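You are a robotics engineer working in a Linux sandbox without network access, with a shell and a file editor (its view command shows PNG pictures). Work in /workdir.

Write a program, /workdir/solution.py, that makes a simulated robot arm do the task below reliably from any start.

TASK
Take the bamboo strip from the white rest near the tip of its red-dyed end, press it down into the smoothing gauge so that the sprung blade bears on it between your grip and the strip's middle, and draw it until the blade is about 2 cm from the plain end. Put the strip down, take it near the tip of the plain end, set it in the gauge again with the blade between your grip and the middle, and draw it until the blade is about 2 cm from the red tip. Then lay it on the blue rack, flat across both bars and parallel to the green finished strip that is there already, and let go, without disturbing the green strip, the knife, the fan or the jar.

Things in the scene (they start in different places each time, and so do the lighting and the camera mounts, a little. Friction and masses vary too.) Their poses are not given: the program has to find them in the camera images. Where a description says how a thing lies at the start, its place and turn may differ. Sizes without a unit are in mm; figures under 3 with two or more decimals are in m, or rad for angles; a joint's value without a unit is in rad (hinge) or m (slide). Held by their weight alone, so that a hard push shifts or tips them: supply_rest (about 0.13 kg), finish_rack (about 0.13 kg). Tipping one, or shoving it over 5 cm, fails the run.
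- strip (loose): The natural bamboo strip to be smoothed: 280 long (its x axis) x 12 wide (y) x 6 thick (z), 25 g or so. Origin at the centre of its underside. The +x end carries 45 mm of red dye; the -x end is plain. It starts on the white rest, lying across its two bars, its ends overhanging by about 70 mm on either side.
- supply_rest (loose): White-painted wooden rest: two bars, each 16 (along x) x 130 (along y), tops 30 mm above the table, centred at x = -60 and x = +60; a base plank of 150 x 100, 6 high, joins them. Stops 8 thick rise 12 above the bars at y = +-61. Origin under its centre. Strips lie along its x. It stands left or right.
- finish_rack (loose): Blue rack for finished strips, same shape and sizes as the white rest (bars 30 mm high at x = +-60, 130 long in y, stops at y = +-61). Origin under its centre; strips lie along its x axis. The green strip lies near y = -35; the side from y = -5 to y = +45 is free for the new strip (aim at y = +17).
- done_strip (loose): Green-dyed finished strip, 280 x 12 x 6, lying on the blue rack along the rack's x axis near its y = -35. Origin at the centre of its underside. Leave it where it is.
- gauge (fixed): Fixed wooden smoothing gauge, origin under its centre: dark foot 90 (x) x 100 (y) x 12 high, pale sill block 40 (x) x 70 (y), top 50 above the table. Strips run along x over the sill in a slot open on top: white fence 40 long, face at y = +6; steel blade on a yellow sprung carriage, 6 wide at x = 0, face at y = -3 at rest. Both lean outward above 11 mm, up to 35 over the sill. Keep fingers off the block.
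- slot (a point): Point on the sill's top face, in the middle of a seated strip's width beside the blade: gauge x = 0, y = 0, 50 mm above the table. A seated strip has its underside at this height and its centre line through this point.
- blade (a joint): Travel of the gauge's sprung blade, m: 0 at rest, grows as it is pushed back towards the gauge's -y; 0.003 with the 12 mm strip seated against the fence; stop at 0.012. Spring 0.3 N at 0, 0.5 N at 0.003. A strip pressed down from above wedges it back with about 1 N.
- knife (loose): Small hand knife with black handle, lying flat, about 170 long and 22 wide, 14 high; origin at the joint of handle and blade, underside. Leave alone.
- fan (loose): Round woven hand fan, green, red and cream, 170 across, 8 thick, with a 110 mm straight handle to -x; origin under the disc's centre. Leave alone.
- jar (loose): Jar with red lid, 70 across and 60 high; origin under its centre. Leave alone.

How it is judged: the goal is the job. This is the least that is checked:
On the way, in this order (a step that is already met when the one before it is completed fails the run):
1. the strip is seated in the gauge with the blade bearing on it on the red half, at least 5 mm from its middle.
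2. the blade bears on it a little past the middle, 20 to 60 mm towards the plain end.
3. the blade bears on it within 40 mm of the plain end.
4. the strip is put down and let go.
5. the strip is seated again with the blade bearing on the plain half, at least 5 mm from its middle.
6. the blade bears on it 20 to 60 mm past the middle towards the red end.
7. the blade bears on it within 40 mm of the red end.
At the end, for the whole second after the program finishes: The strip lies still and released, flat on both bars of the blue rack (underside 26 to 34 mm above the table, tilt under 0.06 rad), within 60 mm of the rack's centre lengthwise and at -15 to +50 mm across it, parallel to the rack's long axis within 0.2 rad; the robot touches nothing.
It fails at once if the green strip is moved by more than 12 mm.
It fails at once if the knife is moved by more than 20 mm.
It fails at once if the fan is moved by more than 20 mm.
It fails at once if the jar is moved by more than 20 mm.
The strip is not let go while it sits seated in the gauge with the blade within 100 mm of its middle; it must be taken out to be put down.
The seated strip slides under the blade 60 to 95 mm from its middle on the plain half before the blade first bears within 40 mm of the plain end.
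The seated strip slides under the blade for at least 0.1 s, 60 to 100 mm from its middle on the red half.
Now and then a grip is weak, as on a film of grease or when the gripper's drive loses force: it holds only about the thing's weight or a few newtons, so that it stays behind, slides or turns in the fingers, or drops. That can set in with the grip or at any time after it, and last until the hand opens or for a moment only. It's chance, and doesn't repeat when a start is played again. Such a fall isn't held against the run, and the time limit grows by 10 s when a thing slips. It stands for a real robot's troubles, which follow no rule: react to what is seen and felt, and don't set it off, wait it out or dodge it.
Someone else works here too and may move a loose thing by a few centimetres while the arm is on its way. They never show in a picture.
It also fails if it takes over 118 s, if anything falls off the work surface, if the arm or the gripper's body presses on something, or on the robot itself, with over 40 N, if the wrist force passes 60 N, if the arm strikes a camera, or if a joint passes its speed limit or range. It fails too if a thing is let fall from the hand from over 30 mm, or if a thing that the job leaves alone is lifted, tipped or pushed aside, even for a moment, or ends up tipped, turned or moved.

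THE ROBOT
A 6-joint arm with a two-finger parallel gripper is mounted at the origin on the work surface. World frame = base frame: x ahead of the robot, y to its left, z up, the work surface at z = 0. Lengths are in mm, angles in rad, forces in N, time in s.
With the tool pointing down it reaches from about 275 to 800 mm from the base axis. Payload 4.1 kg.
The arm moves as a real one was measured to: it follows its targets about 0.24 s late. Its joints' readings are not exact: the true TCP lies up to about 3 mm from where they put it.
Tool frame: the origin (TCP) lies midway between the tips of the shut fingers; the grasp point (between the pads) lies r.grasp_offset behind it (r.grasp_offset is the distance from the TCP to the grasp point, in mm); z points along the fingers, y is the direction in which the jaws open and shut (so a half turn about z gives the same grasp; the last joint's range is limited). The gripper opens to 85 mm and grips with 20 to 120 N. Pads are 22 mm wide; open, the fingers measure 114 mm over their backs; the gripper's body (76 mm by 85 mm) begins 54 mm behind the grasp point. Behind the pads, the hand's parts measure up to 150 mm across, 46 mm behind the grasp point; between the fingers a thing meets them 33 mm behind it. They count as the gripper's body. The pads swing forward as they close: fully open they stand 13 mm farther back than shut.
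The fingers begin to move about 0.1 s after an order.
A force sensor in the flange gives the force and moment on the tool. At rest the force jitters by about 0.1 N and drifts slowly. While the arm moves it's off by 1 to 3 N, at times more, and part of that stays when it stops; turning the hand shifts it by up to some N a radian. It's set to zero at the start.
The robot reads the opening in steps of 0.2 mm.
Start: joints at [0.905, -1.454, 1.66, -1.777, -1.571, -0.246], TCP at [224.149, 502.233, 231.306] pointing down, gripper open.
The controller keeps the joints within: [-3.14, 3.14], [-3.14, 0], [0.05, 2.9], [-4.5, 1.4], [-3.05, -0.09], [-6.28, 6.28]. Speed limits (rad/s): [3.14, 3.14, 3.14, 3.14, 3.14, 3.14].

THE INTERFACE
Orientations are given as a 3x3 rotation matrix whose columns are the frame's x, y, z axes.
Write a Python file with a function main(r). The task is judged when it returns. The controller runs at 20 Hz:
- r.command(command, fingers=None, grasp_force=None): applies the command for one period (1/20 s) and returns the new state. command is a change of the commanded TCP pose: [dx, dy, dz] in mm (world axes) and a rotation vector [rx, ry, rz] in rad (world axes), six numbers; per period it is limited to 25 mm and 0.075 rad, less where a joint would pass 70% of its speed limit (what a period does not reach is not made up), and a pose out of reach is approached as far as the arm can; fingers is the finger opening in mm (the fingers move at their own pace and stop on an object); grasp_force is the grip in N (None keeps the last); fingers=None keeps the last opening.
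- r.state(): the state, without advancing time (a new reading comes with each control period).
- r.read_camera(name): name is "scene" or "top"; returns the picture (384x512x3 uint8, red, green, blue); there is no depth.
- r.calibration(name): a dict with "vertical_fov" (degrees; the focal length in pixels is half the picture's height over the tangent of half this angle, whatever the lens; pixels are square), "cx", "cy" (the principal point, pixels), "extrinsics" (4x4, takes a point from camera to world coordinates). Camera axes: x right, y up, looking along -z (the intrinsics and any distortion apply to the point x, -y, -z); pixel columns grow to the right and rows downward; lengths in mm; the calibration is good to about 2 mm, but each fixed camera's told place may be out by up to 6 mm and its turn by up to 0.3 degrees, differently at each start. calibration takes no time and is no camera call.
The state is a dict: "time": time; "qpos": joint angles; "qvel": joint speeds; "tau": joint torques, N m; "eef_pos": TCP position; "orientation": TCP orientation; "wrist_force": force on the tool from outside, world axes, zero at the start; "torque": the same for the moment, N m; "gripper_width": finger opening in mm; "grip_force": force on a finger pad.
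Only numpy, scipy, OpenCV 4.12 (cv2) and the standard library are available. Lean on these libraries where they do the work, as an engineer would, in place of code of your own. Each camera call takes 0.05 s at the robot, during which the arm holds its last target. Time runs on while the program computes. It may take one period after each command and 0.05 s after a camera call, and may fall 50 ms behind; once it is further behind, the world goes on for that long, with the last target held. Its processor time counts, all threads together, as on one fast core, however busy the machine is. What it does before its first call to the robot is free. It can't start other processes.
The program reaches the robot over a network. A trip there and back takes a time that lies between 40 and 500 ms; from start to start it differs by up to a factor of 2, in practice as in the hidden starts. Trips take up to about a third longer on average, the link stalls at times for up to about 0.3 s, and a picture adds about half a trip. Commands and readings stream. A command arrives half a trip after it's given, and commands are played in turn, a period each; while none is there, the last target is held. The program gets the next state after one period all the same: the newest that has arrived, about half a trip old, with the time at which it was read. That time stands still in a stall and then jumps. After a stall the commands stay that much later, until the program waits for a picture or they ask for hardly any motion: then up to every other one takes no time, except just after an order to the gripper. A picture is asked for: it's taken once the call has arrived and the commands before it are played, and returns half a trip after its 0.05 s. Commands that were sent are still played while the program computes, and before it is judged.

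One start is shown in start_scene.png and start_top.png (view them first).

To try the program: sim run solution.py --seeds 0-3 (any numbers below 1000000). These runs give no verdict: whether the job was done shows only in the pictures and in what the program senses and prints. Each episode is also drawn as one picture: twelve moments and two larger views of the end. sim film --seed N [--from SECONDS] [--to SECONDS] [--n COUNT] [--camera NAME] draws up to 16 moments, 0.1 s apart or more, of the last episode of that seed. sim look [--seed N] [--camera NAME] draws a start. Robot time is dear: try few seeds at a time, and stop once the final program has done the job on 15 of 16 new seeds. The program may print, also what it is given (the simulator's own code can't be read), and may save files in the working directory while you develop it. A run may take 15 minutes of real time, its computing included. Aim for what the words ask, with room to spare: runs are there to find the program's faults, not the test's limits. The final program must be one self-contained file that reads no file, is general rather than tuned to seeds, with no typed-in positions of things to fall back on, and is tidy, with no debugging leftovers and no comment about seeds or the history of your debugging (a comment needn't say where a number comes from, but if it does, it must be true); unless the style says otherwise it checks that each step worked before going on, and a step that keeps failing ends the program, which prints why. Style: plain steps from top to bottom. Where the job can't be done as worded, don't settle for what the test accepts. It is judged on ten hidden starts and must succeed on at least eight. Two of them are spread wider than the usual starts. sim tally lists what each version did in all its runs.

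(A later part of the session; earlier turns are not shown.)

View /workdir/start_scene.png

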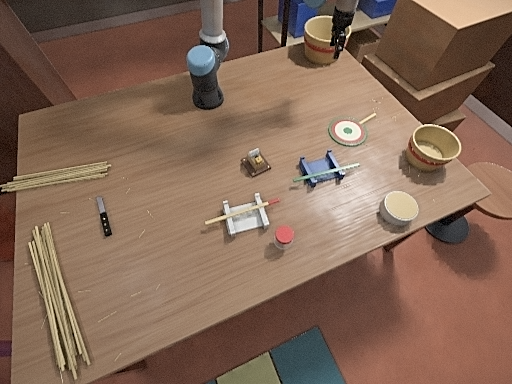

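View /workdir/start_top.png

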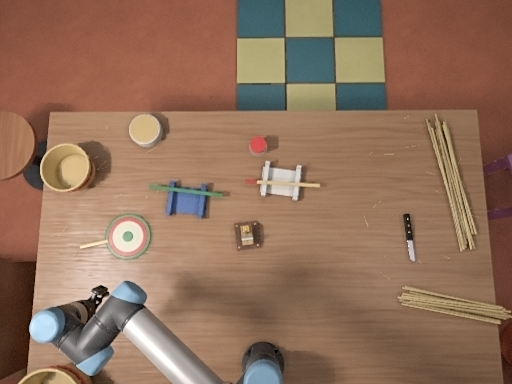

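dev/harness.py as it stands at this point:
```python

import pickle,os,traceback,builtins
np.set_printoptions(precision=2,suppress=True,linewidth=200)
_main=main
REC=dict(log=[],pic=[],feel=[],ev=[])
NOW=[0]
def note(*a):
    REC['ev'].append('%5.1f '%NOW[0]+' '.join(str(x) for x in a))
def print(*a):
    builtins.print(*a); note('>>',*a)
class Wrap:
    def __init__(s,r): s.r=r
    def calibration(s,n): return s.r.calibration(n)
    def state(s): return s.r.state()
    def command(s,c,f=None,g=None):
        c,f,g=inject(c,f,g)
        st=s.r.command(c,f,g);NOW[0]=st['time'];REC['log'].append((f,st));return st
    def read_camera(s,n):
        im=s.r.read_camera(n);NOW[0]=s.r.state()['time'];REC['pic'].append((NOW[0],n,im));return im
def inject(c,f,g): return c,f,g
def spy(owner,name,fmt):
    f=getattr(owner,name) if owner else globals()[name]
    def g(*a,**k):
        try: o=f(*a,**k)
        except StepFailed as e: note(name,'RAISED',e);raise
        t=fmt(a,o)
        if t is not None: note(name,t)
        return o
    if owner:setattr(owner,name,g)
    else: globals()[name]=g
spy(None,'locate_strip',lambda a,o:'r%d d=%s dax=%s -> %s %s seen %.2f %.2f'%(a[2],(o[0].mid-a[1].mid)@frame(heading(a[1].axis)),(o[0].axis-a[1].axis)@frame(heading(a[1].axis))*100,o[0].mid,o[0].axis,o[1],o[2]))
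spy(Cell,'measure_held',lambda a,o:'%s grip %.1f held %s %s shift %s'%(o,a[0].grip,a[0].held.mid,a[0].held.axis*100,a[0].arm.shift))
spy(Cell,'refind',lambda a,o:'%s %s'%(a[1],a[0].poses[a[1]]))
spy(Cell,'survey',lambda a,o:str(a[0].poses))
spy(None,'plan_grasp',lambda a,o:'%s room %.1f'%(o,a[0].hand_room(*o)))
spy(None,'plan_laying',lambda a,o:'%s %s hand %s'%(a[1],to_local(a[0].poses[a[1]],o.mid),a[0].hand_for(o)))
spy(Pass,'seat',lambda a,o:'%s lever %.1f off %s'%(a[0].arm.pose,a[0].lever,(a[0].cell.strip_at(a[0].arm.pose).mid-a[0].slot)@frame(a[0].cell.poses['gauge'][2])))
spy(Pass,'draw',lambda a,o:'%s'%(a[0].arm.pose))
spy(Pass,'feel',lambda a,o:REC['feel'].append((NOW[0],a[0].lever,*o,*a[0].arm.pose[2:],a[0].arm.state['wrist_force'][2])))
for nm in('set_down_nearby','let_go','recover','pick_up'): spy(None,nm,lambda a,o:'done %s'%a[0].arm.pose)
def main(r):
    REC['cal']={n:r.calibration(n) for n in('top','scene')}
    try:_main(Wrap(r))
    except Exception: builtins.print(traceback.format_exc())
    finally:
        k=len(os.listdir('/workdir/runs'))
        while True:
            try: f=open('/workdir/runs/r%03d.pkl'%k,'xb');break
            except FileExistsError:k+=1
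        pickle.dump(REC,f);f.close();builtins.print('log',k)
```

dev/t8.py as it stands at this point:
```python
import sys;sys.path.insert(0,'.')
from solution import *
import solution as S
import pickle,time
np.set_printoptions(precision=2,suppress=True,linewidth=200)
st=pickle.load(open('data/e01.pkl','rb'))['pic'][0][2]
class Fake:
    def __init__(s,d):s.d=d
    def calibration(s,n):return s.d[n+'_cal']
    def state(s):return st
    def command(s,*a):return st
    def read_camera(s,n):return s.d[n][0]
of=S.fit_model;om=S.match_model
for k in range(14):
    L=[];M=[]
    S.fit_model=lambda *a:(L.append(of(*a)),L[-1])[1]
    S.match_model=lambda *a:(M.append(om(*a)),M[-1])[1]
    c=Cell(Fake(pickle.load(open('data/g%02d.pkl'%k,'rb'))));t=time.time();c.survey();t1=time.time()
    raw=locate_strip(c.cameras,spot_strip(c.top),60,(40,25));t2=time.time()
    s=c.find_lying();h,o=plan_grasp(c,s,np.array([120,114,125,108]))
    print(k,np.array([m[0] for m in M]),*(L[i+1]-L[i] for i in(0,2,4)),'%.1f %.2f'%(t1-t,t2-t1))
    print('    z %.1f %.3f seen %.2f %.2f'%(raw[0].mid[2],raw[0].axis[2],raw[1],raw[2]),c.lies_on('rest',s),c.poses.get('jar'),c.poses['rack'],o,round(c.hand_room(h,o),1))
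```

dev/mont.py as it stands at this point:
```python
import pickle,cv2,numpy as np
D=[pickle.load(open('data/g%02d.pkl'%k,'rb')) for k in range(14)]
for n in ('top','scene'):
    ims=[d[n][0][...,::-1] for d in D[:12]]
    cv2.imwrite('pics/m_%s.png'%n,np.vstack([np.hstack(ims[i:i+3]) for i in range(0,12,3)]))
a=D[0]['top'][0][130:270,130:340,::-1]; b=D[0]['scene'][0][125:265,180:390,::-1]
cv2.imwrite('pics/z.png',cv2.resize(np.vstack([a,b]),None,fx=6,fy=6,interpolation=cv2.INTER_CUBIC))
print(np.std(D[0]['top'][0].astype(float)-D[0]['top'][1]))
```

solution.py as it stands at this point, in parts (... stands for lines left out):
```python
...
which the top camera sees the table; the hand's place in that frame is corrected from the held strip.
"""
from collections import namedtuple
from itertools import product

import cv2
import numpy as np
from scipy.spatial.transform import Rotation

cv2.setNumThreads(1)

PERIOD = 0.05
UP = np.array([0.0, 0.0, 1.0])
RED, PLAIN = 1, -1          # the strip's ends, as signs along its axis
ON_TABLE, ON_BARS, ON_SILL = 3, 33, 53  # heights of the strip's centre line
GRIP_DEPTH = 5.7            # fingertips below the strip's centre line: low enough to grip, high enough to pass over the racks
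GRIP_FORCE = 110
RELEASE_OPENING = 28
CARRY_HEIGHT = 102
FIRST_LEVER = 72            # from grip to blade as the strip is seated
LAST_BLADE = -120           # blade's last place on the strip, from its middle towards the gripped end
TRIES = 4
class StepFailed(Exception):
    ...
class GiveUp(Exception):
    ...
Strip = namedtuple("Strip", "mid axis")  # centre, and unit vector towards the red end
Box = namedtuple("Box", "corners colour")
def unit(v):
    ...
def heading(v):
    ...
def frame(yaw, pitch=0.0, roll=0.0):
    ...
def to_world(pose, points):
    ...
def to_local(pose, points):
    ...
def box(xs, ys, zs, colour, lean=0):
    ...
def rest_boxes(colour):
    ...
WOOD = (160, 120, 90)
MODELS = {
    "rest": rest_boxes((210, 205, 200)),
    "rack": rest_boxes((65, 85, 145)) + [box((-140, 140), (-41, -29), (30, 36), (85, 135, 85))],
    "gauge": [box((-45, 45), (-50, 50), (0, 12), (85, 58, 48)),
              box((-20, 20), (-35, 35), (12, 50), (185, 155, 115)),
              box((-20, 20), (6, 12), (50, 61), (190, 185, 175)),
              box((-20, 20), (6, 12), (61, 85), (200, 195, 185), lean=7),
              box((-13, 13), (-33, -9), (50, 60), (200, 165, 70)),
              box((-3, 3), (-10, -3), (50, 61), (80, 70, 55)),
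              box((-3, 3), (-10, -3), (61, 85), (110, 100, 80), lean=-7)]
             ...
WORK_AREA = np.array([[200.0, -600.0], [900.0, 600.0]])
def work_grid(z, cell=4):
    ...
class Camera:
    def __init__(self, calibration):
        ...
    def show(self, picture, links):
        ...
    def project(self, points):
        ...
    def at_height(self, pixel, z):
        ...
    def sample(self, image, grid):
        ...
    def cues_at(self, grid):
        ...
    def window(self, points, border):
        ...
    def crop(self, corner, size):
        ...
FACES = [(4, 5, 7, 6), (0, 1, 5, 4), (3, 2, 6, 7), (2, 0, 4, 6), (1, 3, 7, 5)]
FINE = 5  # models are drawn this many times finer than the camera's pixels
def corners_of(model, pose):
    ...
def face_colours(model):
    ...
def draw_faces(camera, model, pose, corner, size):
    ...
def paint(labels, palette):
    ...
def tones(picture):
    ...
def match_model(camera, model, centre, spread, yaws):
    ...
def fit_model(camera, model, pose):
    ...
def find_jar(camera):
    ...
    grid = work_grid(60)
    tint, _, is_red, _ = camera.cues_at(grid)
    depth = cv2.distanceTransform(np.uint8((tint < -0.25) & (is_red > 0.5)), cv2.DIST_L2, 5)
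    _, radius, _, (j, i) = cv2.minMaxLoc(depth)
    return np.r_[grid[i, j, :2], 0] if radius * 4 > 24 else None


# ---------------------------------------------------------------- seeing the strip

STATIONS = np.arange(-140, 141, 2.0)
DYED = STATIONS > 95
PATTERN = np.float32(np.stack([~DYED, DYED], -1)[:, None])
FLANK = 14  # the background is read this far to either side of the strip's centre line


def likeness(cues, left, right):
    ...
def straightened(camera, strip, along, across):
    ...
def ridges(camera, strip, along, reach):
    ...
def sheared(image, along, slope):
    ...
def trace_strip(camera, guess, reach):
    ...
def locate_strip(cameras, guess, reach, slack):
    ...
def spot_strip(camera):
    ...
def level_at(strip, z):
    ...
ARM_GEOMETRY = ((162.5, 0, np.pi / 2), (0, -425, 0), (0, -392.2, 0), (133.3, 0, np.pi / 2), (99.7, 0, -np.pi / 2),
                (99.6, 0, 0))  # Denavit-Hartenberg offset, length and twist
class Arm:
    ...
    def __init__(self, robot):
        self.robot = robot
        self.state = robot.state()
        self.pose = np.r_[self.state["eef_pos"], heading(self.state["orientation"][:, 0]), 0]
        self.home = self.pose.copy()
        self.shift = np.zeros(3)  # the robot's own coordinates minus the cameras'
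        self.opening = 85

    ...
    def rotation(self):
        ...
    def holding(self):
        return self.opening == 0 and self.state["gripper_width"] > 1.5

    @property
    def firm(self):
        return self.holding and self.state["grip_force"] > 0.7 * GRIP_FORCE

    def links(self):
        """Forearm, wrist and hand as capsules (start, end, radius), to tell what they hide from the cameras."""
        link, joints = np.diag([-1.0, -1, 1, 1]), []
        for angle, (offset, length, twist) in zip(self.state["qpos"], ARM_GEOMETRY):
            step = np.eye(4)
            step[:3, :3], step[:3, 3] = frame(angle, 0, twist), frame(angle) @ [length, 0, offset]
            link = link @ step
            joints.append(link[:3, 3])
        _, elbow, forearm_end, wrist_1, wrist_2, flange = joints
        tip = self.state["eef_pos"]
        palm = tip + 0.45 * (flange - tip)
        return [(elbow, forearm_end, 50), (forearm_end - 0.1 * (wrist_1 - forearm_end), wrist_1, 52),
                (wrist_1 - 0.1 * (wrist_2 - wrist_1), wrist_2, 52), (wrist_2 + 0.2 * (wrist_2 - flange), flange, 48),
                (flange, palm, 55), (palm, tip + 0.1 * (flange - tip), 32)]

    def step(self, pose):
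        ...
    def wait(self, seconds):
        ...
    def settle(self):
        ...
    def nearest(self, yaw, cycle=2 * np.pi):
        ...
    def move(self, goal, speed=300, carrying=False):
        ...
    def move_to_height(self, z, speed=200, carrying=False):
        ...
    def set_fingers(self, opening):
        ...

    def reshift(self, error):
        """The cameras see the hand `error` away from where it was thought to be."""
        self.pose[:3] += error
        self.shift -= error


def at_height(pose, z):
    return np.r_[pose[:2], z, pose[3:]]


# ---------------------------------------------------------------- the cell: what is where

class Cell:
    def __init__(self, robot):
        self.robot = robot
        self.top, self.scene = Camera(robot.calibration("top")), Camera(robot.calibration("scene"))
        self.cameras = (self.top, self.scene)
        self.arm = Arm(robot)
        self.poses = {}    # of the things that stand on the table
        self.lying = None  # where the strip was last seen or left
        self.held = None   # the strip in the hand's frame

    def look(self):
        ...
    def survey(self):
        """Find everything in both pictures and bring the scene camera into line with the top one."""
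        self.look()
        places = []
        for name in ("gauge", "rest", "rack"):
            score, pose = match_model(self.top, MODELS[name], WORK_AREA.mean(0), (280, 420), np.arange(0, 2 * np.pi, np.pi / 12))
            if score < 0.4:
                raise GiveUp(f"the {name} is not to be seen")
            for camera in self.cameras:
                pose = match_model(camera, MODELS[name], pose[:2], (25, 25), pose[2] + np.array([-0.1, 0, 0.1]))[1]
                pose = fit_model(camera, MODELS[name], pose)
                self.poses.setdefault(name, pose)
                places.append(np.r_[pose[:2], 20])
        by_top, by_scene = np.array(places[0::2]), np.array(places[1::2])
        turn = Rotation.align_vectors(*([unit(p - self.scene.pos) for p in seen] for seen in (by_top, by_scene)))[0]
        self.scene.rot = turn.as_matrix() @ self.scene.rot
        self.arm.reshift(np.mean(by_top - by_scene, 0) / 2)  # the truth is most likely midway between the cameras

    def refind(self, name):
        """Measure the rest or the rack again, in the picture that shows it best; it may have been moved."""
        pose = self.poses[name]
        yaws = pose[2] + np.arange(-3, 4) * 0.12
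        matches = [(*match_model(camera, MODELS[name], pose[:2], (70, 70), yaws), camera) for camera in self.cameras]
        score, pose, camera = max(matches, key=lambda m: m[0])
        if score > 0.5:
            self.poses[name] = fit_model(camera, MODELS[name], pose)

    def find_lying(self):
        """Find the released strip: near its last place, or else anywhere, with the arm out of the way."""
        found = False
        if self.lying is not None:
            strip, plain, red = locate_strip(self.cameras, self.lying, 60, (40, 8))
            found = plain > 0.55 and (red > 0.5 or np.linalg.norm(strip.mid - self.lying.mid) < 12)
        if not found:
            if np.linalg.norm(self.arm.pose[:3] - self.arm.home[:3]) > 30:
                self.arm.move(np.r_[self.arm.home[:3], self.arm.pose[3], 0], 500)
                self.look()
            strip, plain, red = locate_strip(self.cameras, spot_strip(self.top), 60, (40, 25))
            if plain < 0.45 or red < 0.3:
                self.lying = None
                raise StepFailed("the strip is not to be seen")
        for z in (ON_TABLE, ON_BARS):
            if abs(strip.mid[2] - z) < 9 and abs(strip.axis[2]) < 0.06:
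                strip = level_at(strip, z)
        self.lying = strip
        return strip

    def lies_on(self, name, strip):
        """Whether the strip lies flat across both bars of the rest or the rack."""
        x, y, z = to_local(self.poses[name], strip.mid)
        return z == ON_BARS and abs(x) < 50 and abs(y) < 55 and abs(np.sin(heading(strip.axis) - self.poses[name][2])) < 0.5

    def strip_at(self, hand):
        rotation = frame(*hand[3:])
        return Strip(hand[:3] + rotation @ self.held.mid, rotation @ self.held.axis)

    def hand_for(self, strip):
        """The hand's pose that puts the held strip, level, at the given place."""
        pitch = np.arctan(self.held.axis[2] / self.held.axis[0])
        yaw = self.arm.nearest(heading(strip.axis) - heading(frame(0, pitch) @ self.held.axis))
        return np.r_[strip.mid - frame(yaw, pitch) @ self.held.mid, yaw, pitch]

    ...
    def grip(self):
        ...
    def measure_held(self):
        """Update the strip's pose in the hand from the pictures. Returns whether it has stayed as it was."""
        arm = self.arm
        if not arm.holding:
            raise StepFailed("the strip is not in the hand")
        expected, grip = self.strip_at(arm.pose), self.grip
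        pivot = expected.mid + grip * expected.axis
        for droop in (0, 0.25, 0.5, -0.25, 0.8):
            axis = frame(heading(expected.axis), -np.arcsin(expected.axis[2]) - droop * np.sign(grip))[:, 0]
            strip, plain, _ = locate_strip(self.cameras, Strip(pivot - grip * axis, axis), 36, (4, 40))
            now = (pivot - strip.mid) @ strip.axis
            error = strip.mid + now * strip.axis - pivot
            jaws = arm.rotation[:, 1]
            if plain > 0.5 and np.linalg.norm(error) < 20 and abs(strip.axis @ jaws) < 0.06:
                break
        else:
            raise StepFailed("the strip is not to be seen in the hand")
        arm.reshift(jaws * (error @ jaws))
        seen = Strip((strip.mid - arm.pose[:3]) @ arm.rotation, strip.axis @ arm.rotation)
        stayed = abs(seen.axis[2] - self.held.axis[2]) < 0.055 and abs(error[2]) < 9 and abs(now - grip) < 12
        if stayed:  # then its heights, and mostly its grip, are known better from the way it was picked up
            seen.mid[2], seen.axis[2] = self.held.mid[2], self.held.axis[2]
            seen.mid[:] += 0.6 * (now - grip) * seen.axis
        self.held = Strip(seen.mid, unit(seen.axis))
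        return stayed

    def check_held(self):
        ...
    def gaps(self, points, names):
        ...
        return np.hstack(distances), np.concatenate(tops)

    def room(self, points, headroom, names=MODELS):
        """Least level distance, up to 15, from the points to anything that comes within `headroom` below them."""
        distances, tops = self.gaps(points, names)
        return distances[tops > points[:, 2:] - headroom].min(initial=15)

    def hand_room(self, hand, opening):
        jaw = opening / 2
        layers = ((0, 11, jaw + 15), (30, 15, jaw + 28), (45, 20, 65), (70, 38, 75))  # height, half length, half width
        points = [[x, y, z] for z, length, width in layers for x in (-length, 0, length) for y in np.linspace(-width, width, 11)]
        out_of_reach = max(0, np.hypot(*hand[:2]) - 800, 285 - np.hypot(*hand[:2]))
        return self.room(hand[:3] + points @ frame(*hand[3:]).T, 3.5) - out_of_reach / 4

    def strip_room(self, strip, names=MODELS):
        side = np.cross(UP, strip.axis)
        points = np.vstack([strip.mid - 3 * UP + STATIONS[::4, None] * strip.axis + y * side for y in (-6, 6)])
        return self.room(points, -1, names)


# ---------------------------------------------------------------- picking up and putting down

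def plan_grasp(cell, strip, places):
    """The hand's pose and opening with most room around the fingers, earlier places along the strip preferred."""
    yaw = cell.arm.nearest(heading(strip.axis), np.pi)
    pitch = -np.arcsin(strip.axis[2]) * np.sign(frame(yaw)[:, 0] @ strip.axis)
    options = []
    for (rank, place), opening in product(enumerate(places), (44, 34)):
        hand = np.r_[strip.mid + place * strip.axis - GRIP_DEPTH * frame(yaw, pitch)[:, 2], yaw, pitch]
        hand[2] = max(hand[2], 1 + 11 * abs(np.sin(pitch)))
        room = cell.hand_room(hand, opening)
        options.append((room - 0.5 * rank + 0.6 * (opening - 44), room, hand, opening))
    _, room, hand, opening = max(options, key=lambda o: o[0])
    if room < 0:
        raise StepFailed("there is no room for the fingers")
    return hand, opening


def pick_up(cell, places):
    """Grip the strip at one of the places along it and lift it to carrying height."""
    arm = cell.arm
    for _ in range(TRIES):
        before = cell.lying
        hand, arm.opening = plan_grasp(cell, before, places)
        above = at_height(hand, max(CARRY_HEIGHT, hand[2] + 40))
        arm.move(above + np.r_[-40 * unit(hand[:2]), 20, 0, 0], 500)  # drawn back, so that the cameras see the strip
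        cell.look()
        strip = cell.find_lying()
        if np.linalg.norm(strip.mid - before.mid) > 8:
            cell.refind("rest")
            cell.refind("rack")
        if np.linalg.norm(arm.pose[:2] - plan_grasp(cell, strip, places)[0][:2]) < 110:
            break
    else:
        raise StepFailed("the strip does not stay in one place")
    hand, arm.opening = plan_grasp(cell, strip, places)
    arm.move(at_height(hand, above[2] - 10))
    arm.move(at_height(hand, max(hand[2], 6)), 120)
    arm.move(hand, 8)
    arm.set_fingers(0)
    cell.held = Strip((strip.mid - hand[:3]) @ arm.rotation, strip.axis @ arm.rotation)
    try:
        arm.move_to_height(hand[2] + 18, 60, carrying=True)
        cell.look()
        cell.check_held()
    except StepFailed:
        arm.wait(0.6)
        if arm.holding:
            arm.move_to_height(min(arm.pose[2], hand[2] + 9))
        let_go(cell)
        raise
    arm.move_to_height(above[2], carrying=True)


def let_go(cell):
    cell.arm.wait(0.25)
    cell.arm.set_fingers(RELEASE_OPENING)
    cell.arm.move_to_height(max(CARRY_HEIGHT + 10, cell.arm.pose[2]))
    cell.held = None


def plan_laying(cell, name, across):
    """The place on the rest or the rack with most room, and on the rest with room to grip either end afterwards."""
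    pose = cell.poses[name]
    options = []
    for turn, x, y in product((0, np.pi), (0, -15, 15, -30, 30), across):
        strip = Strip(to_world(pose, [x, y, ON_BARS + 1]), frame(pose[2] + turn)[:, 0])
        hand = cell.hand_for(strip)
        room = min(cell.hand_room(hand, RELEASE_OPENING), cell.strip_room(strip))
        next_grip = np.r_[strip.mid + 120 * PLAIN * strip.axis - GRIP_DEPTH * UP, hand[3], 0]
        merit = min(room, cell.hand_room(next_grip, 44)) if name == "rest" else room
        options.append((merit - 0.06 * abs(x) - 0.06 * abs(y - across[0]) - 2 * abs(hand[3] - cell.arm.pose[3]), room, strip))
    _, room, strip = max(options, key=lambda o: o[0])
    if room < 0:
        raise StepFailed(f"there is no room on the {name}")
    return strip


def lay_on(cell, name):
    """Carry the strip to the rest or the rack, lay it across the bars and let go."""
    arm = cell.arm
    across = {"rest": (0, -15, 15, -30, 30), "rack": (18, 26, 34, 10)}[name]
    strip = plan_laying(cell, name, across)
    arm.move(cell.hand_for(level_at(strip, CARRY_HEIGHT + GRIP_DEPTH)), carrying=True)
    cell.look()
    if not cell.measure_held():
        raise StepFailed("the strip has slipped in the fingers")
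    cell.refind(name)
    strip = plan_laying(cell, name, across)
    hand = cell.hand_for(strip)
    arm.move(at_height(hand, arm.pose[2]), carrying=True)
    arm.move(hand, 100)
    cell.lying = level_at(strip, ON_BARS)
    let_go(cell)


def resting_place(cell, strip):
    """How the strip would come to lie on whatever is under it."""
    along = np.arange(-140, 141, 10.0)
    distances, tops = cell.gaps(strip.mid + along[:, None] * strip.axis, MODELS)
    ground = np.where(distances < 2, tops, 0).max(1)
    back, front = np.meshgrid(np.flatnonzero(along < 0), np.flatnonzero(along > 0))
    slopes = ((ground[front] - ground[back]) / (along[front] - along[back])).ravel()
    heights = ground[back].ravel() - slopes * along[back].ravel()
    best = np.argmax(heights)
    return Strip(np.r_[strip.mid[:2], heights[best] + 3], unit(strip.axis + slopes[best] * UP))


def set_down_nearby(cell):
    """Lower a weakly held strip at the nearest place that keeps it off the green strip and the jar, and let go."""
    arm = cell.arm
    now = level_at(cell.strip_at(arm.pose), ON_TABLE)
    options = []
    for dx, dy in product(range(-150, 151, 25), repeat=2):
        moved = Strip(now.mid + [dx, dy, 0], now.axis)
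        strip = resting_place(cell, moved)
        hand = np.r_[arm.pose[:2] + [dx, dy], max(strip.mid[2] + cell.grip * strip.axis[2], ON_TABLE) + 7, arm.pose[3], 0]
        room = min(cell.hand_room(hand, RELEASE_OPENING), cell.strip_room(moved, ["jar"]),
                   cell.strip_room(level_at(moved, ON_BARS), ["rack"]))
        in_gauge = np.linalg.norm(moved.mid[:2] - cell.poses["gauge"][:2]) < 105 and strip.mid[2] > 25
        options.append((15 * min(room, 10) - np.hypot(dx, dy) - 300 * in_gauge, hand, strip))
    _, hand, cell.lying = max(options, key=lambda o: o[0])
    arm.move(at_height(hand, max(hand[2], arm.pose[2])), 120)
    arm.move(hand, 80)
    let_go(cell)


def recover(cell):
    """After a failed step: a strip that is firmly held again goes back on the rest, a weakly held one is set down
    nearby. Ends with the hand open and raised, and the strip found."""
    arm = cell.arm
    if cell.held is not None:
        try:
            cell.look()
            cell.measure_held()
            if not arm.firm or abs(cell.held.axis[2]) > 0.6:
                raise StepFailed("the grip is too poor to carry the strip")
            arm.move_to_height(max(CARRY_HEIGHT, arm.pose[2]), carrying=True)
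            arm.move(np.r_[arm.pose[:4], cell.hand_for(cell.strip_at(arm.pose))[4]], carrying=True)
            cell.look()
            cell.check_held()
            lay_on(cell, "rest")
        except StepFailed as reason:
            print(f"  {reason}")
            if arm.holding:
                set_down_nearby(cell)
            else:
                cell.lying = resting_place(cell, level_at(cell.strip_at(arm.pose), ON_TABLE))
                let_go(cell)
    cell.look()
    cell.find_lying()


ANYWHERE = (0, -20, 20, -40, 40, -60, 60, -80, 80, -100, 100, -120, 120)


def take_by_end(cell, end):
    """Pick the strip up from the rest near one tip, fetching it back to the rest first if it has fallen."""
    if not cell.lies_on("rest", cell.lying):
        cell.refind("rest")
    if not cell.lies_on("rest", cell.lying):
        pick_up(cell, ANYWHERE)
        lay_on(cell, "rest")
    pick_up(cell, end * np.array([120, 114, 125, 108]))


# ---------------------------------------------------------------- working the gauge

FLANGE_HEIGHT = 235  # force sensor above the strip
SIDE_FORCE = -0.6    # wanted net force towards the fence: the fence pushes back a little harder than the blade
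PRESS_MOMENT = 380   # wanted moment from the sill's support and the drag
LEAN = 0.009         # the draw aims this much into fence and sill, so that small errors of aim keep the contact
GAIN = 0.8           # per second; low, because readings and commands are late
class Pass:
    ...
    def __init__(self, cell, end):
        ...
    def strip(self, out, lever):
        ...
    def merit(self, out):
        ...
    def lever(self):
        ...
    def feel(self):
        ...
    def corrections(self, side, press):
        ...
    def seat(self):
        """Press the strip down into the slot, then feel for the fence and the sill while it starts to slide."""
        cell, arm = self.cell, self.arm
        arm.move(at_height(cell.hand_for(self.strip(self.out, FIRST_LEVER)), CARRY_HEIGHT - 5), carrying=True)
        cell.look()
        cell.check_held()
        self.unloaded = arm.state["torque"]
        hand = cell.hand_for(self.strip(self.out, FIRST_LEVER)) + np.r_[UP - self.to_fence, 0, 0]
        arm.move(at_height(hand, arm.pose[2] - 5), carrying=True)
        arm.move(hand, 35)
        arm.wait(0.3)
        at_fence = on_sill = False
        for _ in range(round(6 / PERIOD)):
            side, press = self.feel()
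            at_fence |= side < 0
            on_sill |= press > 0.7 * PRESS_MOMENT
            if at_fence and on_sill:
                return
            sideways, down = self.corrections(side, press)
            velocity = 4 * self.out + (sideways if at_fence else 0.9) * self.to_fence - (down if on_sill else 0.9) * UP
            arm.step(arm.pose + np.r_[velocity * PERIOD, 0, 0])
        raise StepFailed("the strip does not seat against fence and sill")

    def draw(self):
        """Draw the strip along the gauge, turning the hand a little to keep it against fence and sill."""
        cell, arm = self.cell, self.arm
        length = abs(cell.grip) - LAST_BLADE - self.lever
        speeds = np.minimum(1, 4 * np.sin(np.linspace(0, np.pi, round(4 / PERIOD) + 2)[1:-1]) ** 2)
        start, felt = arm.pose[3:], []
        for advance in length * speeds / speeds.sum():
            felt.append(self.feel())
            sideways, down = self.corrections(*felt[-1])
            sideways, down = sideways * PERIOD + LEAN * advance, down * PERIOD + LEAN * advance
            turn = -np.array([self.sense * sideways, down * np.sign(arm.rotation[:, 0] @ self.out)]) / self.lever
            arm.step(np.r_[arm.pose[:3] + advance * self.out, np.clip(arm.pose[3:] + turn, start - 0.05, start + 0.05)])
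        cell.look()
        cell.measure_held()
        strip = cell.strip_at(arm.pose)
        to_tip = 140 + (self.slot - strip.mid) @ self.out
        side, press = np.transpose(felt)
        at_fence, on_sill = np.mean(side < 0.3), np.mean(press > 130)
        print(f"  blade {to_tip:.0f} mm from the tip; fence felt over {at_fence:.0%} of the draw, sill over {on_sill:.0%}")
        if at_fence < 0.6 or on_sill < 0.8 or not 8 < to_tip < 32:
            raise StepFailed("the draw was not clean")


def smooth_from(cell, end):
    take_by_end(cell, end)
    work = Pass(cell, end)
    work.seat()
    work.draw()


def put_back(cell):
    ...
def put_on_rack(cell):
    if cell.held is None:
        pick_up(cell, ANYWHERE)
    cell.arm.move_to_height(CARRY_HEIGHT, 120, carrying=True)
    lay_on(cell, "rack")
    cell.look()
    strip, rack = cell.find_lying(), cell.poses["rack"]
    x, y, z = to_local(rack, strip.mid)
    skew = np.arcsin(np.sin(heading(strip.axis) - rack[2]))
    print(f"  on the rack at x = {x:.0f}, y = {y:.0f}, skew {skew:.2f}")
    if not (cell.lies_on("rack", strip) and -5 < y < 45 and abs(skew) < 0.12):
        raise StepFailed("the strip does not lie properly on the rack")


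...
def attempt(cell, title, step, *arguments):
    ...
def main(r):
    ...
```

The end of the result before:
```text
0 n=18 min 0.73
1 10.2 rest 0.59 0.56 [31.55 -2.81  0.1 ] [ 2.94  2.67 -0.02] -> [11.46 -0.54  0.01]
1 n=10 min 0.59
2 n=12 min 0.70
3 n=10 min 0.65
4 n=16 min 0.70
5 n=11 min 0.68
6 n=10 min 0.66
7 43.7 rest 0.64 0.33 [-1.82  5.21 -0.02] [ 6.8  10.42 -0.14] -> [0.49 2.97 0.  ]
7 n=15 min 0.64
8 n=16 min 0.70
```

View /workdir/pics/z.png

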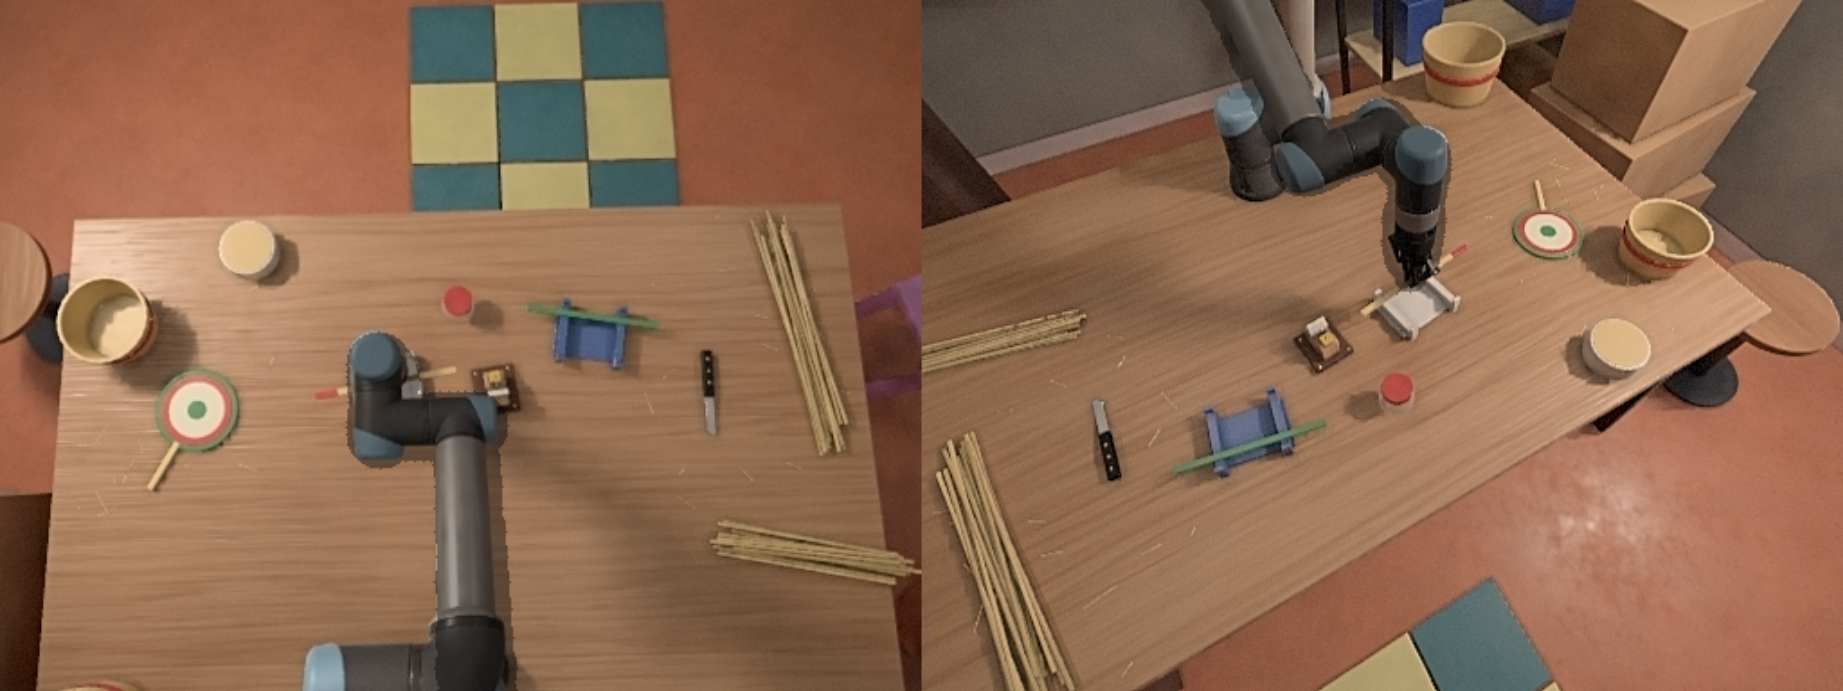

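```bash
cd /workdir; python3 - <<'E'
s=open('solution.py').read()
def rep(a,b):
    global s
    assert s.count(a)==1,a
    s=s.replace(a,b)
def between(a,b,new):
    global s
    i=s.index(a);j=s.index(b,i);s=s[:i]+new+s[j:]
rep("GRIP_DEPTH = 5.7            # fingertips below","GRIP_DEPTH = 4              # TCP below")
rep('''heading(self.state["orientation"][:, 0]), 0]''','''heading(self.state["orientation"][:, 0]), 0, 0]''')
rep('''self.state["gripper_width"] > 1.5''','''self.state["gripper_width"] > 1''')
rep('''    def links(self):''','''    @property
    def holding_on_edge(self):
        return self.firm and self.state["gripper_width"] < 5

    def links(self):''')
rep('''def at_height(pose, z):
    return np.r_[pose[:2], z, pose[3:]]
''','''def at_height(pose, z):
    return np.r_[pose[:2], z, pose[3:]]


def drawn_back(pose):
    """A pose a little nearer the base, from which the hand hides less of what is below it."""
    return pose - np.r_[40 * unit(pose[:2]), 0, 0, 0, 0]
''')
rep('''        self.lying = None  #''','''        self.clutter = None  # points of the low things on the table, such as the knife and the fan
        self.lying = None  #''')
rep('''# the truth is most likely midway between the cameras
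''','''# the truth is most likely midway between the cameras
        self.clutter = find_clutter(self.top)
''')
rep('''# ---------------------------------------------------------------- seeing the strip
''','''def find_clutter(camera):
    """Points of the table that are covered by something green, grey or black."""
    grid = work_grid(8)
    red, green, _ = np.moveaxis(camera.sample(camera.picture, grid), -1, 0)
    return grid[(red < 1.1 * green + 3) & (camera.sample(camera.clear, grid) > 0.5)][:, :2]


# ---------------------------------------------------------------- seeing the strip
''')
rep("from scipy.spatial.transform","from scipy.spatial import KDTree\nfrom scipy.spatial.transform")
rep("    return grid[(red < 1.1 * green + 3) & (camera.sample(camera.clear, grid) > 0.5)][:, :2]","    return KDTree(grid[(red < 1.1 * green + 3) & (camera.sample(camera.clear, grid) > 0.5)][:, :2])")
rep("        if score > 0.5:\n","        if score > 0.62:\n")
rep("self.arm.pose[3], 0], 500)","self.arm.pose[3], 0, 0], 500)")
rep("if abs(strip.mid[2] - z) < 9 and","if -8 < strip.mid[2] - z < 11 and")
between("    def lies_on","    def strip_at","")
between("    def hand_for","    @property\n    def grip",'''    def hand_for(self, strip, roll=0.0):
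        """The hand's pose that puts the held strip, level, at the given place."""
        axis = frame(0, 0, roll) @ self.held.axis
        pitch = np.arctan(axis[2] / axis[0])
        yaw = self.arm.nearest(heading(strip.axis) - heading(frame(0, pitch) @ axis))
        return np.r_[strip.mid - frame(yaw, pitch, roll) @ self.held.mid, yaw, pitch, roll]

''')
rep("if plain > 0.5 and np.linalg.norm(error) < 20","if plain > 0.4 and np.linalg.norm(error) < 20")
between("        stayed = abs(seen","        self.held = Strip(seen.mid, unit",'''        stayed = abs(seen.axis[2] - self.held.axis[2]) < 0.07 and abs(error[2]) < 12
        if stayed:  # then its heights, and mostly its grip, are known better from the way it was picked up
            seen.mid[2], seen.axis[2] = self.held.mid[2], self.held.axis[2]
            if abs(now - grip) < 12:
                seen.mid[:] += 0.6 * (now - grip) * seen.axis
''')
between("    def hand_room","    def strip_room",'''    def hand_room(self, hand, opening):
        jaw = opening / 2
        layers = ((0, 11, jaw + 15), (15, 13, jaw + 20), (30, 15, jaw + 28), (45, 20, 65), (70, 38, 75))  # height, half sizes
        points = [[x, y, z] for z, length, width in layers for x in (-length, 0, length) for y in np.linspace(-width, width, 11)]
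        points = hand[:3] + points @ frame(*hand[3:]).T
        to_clutter = self.clutter.query(points[points[:, 2] < 18, :2])[0].min(initial=np.inf)
        out_of_reach = max(0, np.hypot(*hand[:2]) - 800, 285 - np.hypot(*hand[:2]))
        return min(self.room(points, 5), to_clutter - 2) - out_of_reach / 4

''')
between("def plan_grasp","def resting_place",'''def plan_grasp(cell, strip, places):
    """The grasp with most room around the fingers, earlier places along the strip preferred: room, pose, opening."""
    yaw = cell.arm.nearest(heading(strip.axis), np.pi)
    pitch = -np.arcsin(strip.axis[2]) * np.sign(frame(yaw)[:, 0] @ strip.axis)
    options = []
    for (rank, place), opening in product(enumerate(places), (44, 34)):
        hand = np.r_[strip.mid + place * strip.axis - GRIP_DEPTH * frame(yaw, pitch)[:, 2], yaw, pitch, 0]
        hand[2] = max(hand[2], 2 + 11 * abs(np.sin(pitch)))
        room = cell.hand_room(hand, opening)
        options.append((room - 0.5 * rank + 0.6 * (opening - 44) - 50 * (room < 0), room, hand, opening))
    return max(options, key=lambda o: o[0])[1:]


def approach(cell, places):
    """Hover over the strip and look again, since it may have been moved. Returns the grasp's pose and opening."""
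    arm = cell.arm
    for _ in range(TRIES):
        before = cell.lying
        _, hand, arm.opening = plan_grasp(cell, before, places)
        arm.move(drawn_back(at_height(hand, max(CARRY_HEIGHT, hand[2] + 40) + 20)), 500)
        cell.look()
        strip = cell.find_lying()
        if np.linalg.norm(strip.mid - before.mid) > 8:
            cell.refind("rest")
            cell.refind("rack")
        room, hand, opening = plan_grasp(cell, strip, places)
        if room < 0:
            raise StepFailed("there is no room for the fingers")
        if np.linalg.norm(arm.pose[:2] - hand[:2]) < 110:
            return hand, opening
    raise StepFailed("the strip does not stay in one place")


def pick_up(cell, places):
    """Grip the strip at one of the places along it, check the grip just off the ground and lift to carrying height."""
    arm = cell.arm
    hand, arm.opening = approach(cell, places)
    arm.move(at_height(hand, arm.pose[2] - 25))
    arm.move(at_height(hand, hand[2] + 3), 120)
    arm.move(hand, 15)
    arm.set_fingers(0)
    cell.held = Strip((cell.lying.mid - hand[:3]) @ arm.rotation, cell.lying.axis @ arm.rotation)
    try:
        arm.move_to_height(hand[2] + 25, 80, carrying=True)
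        cell.look()
        cell.check_held()
    except StepFailed:
        arm.settle()
        if arm.holding:
            arm.move_to_height(min(arm.pose[2], hand[2] + 9))
        let_go(cell)
        raise
    arm.move_to_height(max(CARRY_HEIGHT, arm.pose[2]), carrying=True)


def let_go(cell):
    """Open the fingers and withdraw along them."""
    arm = cell.arm
    arm.wait(0.25)
    arm.set_fingers(44 if arm.pose[5] else RELEASE_OPENING)
    cell.held = None
    back = arm.rotation[:, 2]
    arm.move(arm.pose + np.r_[back / back[2] * max(CARRY_HEIGHT + 10 - arm.pose[2], 10), 0, 0, 0], 200)


def plan_laying(cell, name):
    """The place on the rest or the rack with most room, on the rest also for gripping the plain end afterwards, and
    the hand's pose for it. A strip that is held on its narrow edge is rolled over until it will fall flat."""
    pose = cell.poses[name]
    across = {"rest": (0, -15, 15, -30, 30), "rack": (18, 26, 34, 10)}[name]
    rolls, gap = ((-0.7, 0.7), 8) if cell.arm.holding_on_edge else ((0.0,), 1)
    options = []
    for turn, x, y, roll in product((0, np.pi), (0, -15, 15, -30, 30), across, rolls):
        strip = Strip(to_world(pose, [x, y, ON_BARS + gap]), frame(pose[2] + turn)[:, 0])
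        hand = cell.hand_for(strip, roll)
        strip = level_at(strip, ON_BARS)
        merit = room = min(cell.hand_room(hand, 44 if roll else RELEASE_OPENING), cell.strip_room(strip))
        if name == "rest":
            next_grip = np.r_[strip.mid + 120 * PLAIN * strip.axis - GRIP_DEPTH * UP, hand[3], 0, 0]
            merit = min(room, cell.hand_room(next_grip, 44))
        merit -= 0.06 * (abs(x) + abs(y - across[0])) + 2 * abs(hand[3] - cell.arm.pose[3])
        options.append((merit, room, strip, hand))
        if merit > 14:
            break
    _, room, strip, hand = max(options, key=lambda o: o[0])
    if room < 0:
        raise StepFailed(f"there is no room on the {name}")
    return strip, hand


def lay_on(cell, name):
    """Carry the strip to the rest or the rack, lay it across the bars and let go."""
    arm = cell.arm
    strip, _ = plan_laying(cell, name)
    arm.move(drawn_back(cell.hand_for(level_at(strip, CARRY_HEIGHT + GRIP_DEPTH))), carrying=True)
    cell.look()
    cell.check_held()
    cell.refind(name)
    strip, hand = plan_laying(cell, name)
    arm.move(at_height(hand, arm.pose[2] + 25 * abs(hand[5])), carrying=True)
    arm.move(hand, 100)
    cell.lying = strip
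    let_go(cell)


''')
between("def set_down_nearby","def recover",'''def set_down_nearby(cell):
    """Lower a weakly held strip at the nearest place that keeps it off the green strip and the jar and does not leave
    it seated in the gauge, and let go."""
    arm = cell.arm
    now = level_at(cell.strip_at(arm.pose), ON_TABLE)
    best = (-np.inf,)
    for shift in sorted(product(range(-150, 151, 25), repeat=2), key=np.linalg.norm):
        if best[0] > 150 - np.linalg.norm(shift):
            break
        moved = Strip(now.mid + [*shift, 0], now.axis)
        strip = resting_place(cell, moved)
        hand = np.r_[arm.pose[:2] + shift, max(strip.mid[2] + cell.grip * strip.axis[2], ON_TABLE) + 8, arm.pose[3], 0, 0]
        room = min(cell.hand_room(hand, RELEASE_OPENING), cell.strip_room(moved, ["jar"]),
                   cell.strip_room(level_at(moved, ON_BARS), ["rack"]))
        in_gauge = np.linalg.norm(moved.mid[:2] - cell.poses["gauge"][:2]) < 105 and strip.mid[2] > 25
        best = max(best, (15 * min(room, 10) - np.linalg.norm(shift) - 300 * in_gauge, hand, strip), key=lambda o: o[0])
    _, hand, cell.lying = best
    if np.any(hand[:2] != arm.pose[:2]):
        over_gauge = cell.strip_room(level_at(now, ON_BARS), ["gauge"]) < 5
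        arm.move_to_height(150 if over_gauge else max(arm.pose[2], CARRY_HEIGHT), 120)
        arm.move(at_height(hand, arm.pose[2]), 120)
    arm.move(hand, 100)
    let_go(cell)


''')
rep("arm.move(np.r_[arm.pose[:4], cell.hand_for(cell.strip_at(arm.pose))[4]], carrying=True)","arm.move(np.r_[arm.pose[:4], cell.hand_for(cell.strip_at(arm.pose))[4:]], carrying=True)")
between("ANYWHERE = (","# ---------------------------------------------------------------- working",'''NEAR_TIP = np.array([120, 114, 125, 108])
ANYWHERE = (0, -20, 20, -40, 40, -60, 60, -80, 80, -100, 100, -120, 120)


def take(cell, places):
    """Pick the strip up, flat, at one of the places. One that lies aslant, on its edge or out of the fingers' reach
    goes back on the rest first."""
    if cell.lying.axis[2] != 0 or plan_grasp(cell, cell.lying, places)[0] < 0:
        pick_up(cell, ANYWHERE)
        lay_on(cell, "rest")
    pick_up(cell, places)
    if cell.arm.holding_on_edge:
        lay_on(cell, "rest")
        pick_up(cell, places)
    if cell.arm.holding_on_edge:
        raise StepFailed("the strip stays on its edge")


''')
rep("np.r_[UP - self.to_fence, 0, 0]","np.r_[UP - self.to_fence, 0, 0, 0]")
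rep('''        self.unloaded = arm.state["torque"]
''','''        if not 100 < abs(cell.grip) < 138:
            raise StepFailed("the grip is not near the tip")
        self.unloaded = arm.state["torque"]
''')
rep("        arm.move(hand, 35)\n","        arm.move(hand, 35, carrying=True)\n")
rep('''        for _ in range(round(6 / PERIOD)):
            side''','''        for _ in range(round(5 / PERIOD)):
            if not arm.firm:
                raise StepFailed("the grip gave way")
            side''')
rep("np.r_[velocity * PERIOD, 0, 0]","np.r_[velocity * PERIOD, 0, 0, 0]")
rep("turn = -np.array([self.sense * sideways, down * np.sign(arm.rotation[:, 0] @ self.out)])","turn = -np.array([self.sense * sideways, down * np.sign(arm.rotation[:, 0] @ self.out), 0])")
rep("not 8 < to_tip < 32","to_tip > 33")
rep("    take_by_end(cell, end)\n","    take(cell, end * NEAR_TIP)\n")
rep("        pick_up(cell, ANYWHERE)\n    cell.arm.move_to_height","        take(cell, ANYWHERE)\n    cell.arm.move_to_height")
rep('''if not (cell.lies_on("rack", strip) and -5 < y < 45''','''if not (z == ON_BARS and abs(x) < 48 and -8 < y < 45''')
open('solution.py','w').write(s)
h=open('dev/harness.py').read()
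h=h.replace("'%s room %.1f'%(o,a[0].hand_room(*o))","str(o)").replace("to_local(a[0].poses[a[1]],o.mid),a[0].hand_for(o))","to_local(a[0].poses[a[1]],o[0].mid),o[1])")
open('dev/harness.py','w').write(h)
E
cat > dev/t13.py <<'E'
exec(open('dev/t8.py').read().split("of=S")[0])
Arm.settle=lambda s:None
om=S.match_model
for k in range(14):
    M=[];S.match_model=lambda *a:(M.append(om(*a)),M[-1])[1]
    c=Cell(Fake(pickle.load(open('data/g%02d.pkl'%k,'rb'))));t=time.time();c.survey();t1=time.time()
    raw=locate_strip(c.cameras,spot_strip(c.top),60,(40,25));t2=time.time()
    s=c.find_lying();room,h,o=plan_grasp(c,s,NEAR_TIP)
    c.arm.pose=h;c.held=Strip((s.mid-h[:3])@c.arm.rotation,s.axis@c.arm.rotation);p=Pass(c,RED);t3=time.time();a=plan_laying(c,'rest');t3=time.time()-t3
    c.held=Strip(-c.held.mid*[1,1,-1],c.held.axis);p2=Pass(c,PLAIN);b=plan_laying(c,'rack')
    print(k,np.array([m[0] for m in M]),c.poses['gauge'],'z %.1f %.3f seen %.2f %.2f'%(raw[0].mid[2],raw[0].axis[2],raw[1],raw[2]),round(room),o,p.out[1].round(),p2.out[1].round(),to_local(c.poses['rest'],a[0].mid)[:2],a[1][3].round(1),to_local(c.poses['rack'],b[0].mid)[:2],b[1][3].round(1),'%.1f %.2f %.2f'%(t1-t,t2-t1,t3))
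im=c.top.picture.clip(0,255).astype(np.uint8)
for u,v in c.top.project(np.c_[c.clutter.data,8+0*c.clutter.data[:,0]]).round().astype(int): im[v,u]=(255,0,255)
cv2.imwrite('pics/z.png',cv2.resize(im[...,::-1],None,fx=2,fy=2))
E
OMP_NUM_THREADS=1 python3 dev/t13.py
```

View /workdir/pics/z.png

```text
0 [0.61 0.63 0.54 0.83 0.86 0.81 0.88 0.88 0.86] [547.92  66.69   1.8 ] z 33.1 0.013 seen 0.98 0.97 15 44 1.0 -1.0 [0. 0.] 1.4 [-0. 18.] 1.6 1.8 0.38 0.00
1 [0.61 0.61 0.58 0.85 0.85 0.75 0.87 0.88 0.82] [466.59  83.76   1.34] z 34.3 0.026 seen 0.96 0.96 15 44 1.0 -1.0 [0. 0.] 1.6 [-0. 18.] 1.4 1.7 0.37 0.00
2 [0.63 0.65 0.54 0.84 0.84 0.71 0.83 0.87 0.83] [467.92  23.76   1.37] z 35.1 0.037 seen 0.98 0.95 15 44 1.0 -1.0 [0. 0.] 1.5 [ 0. 18.] 1.4 1.4 0.26 0.00
3 [0.66 0.66 0.53 0.82 0.83 0.75 0.88 0.88 0.84] [492.55   9.36   1.63] z 36.3 0.003 seen 0.98 0.96 15 44 1.0 -1.0 [0. 0.] 1.5 [-0. 18.] 1.6 1.8 0.40 0.00
4 [0.67 0.67 0.59 0.75 0.76 0.68 0.87 0.88 0.79] [450.09 -76.89   1.36] z 35.1 0.010 seen 0.98 0.95 15 44 1.0 -1.0 [-0. 30.] 1.6 [ 0. 18.] 1.6 1.5 0.32 0.10
5 [0.58 0.62 0.5  0.79 0.79 0.67 0.86 0.89 0.86] [417.59 126.92   1.47] z 36.1 -0.000 seen 1.00 0.94 15 44 1.0 -1.0 [0. 0.] 1.3 [-0. 18.] 1.5 1.9 0.36 0.00
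6 [0.61 0.6  0.46 0.83 0.83 0.68 0.77 0.82 0.79] [ 584.62 -105.18    1.52] z 35.2 -0.002 seen 0.99 0.88 15 44 1.0 -1.0 [0. 0.] 1.6 [-30.  18.] 1.7 2.0 0.48 0.00
7 [0.6  0.62 0.53 0.79 0.81 0.68 0.84 0.87 0.77] [432.45 -38.19   1.43] z 35.6 0.005 seen 0.99 0.92 15 44 1.0 -1.0 [0. 0.] 1.7 [ 0. 18.] 1.5 1.8 0.37 0.00
8 [0.59 0.61 0.5  0.81 0.81 0.74 0.86 0.88 0.84] [425.26 -22.98   1.71] z 38.1 0.020 seen 0.87 0.94 15 44 1.0 -1.0 [0. 0.] 1.5 [ 0. 18.] 1.5 1.9 0.36 0.00
9 [0.56 0.56 0.57 0.78 0.81 0.71 0.85 0.88 0.85] [555.36 -66.58   1.71] z 36.1 0.015 seen 0.97 0.94 15 44 1.0 -1.0 [0. 0.] 1.7 [-0. 18.] 1.4 1.4 0.27 0.00
10 [0.62 0.62 0.54 0.8  0.83 0.71 0.84 0.86 0.8 ] [524.04  46.95   1.4 ] z 34.3 -0.005 seen 0.99 0.93 9 44 1.0 -1.0 [0. 0.] 1.7 [ 0. 18.] 1.5 1.3 0.33 0.00
11 [0.63 0.64 0.57 0.84 0.84 0.76 0.89 0.89 0.87] [440.23  97.06   1.34] z 35.2 0.008 seen 0.91 0.91 15 44 1.0 -1.0 [0. 0.] 1.5 [-0. 18.] 1.6 2.0 0.38 0.00
12 [0.65 0.68 0.61 0.8  0.83 0.79 0.87 0.88 0.82] [449.74 102.85   1.41] z 36.0 0.007 seen 0.92 0.97 15 44 1.0 -1.0 [0. 0.] 1.4 [-0. 18.] 1.6 1.4 0.30 0.00
13 [0.63 0.65 0.46 0.84 0.84 0.73 0.83 0.85 0.85] [439.63 149.12   1.45] z 36.7 0.002 seen 0.88 0.94 15 44 1.0 -1.0 [0. 0.] 1.6 [ 0. 18.] 1.7 1.8 0.43 0.01
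```

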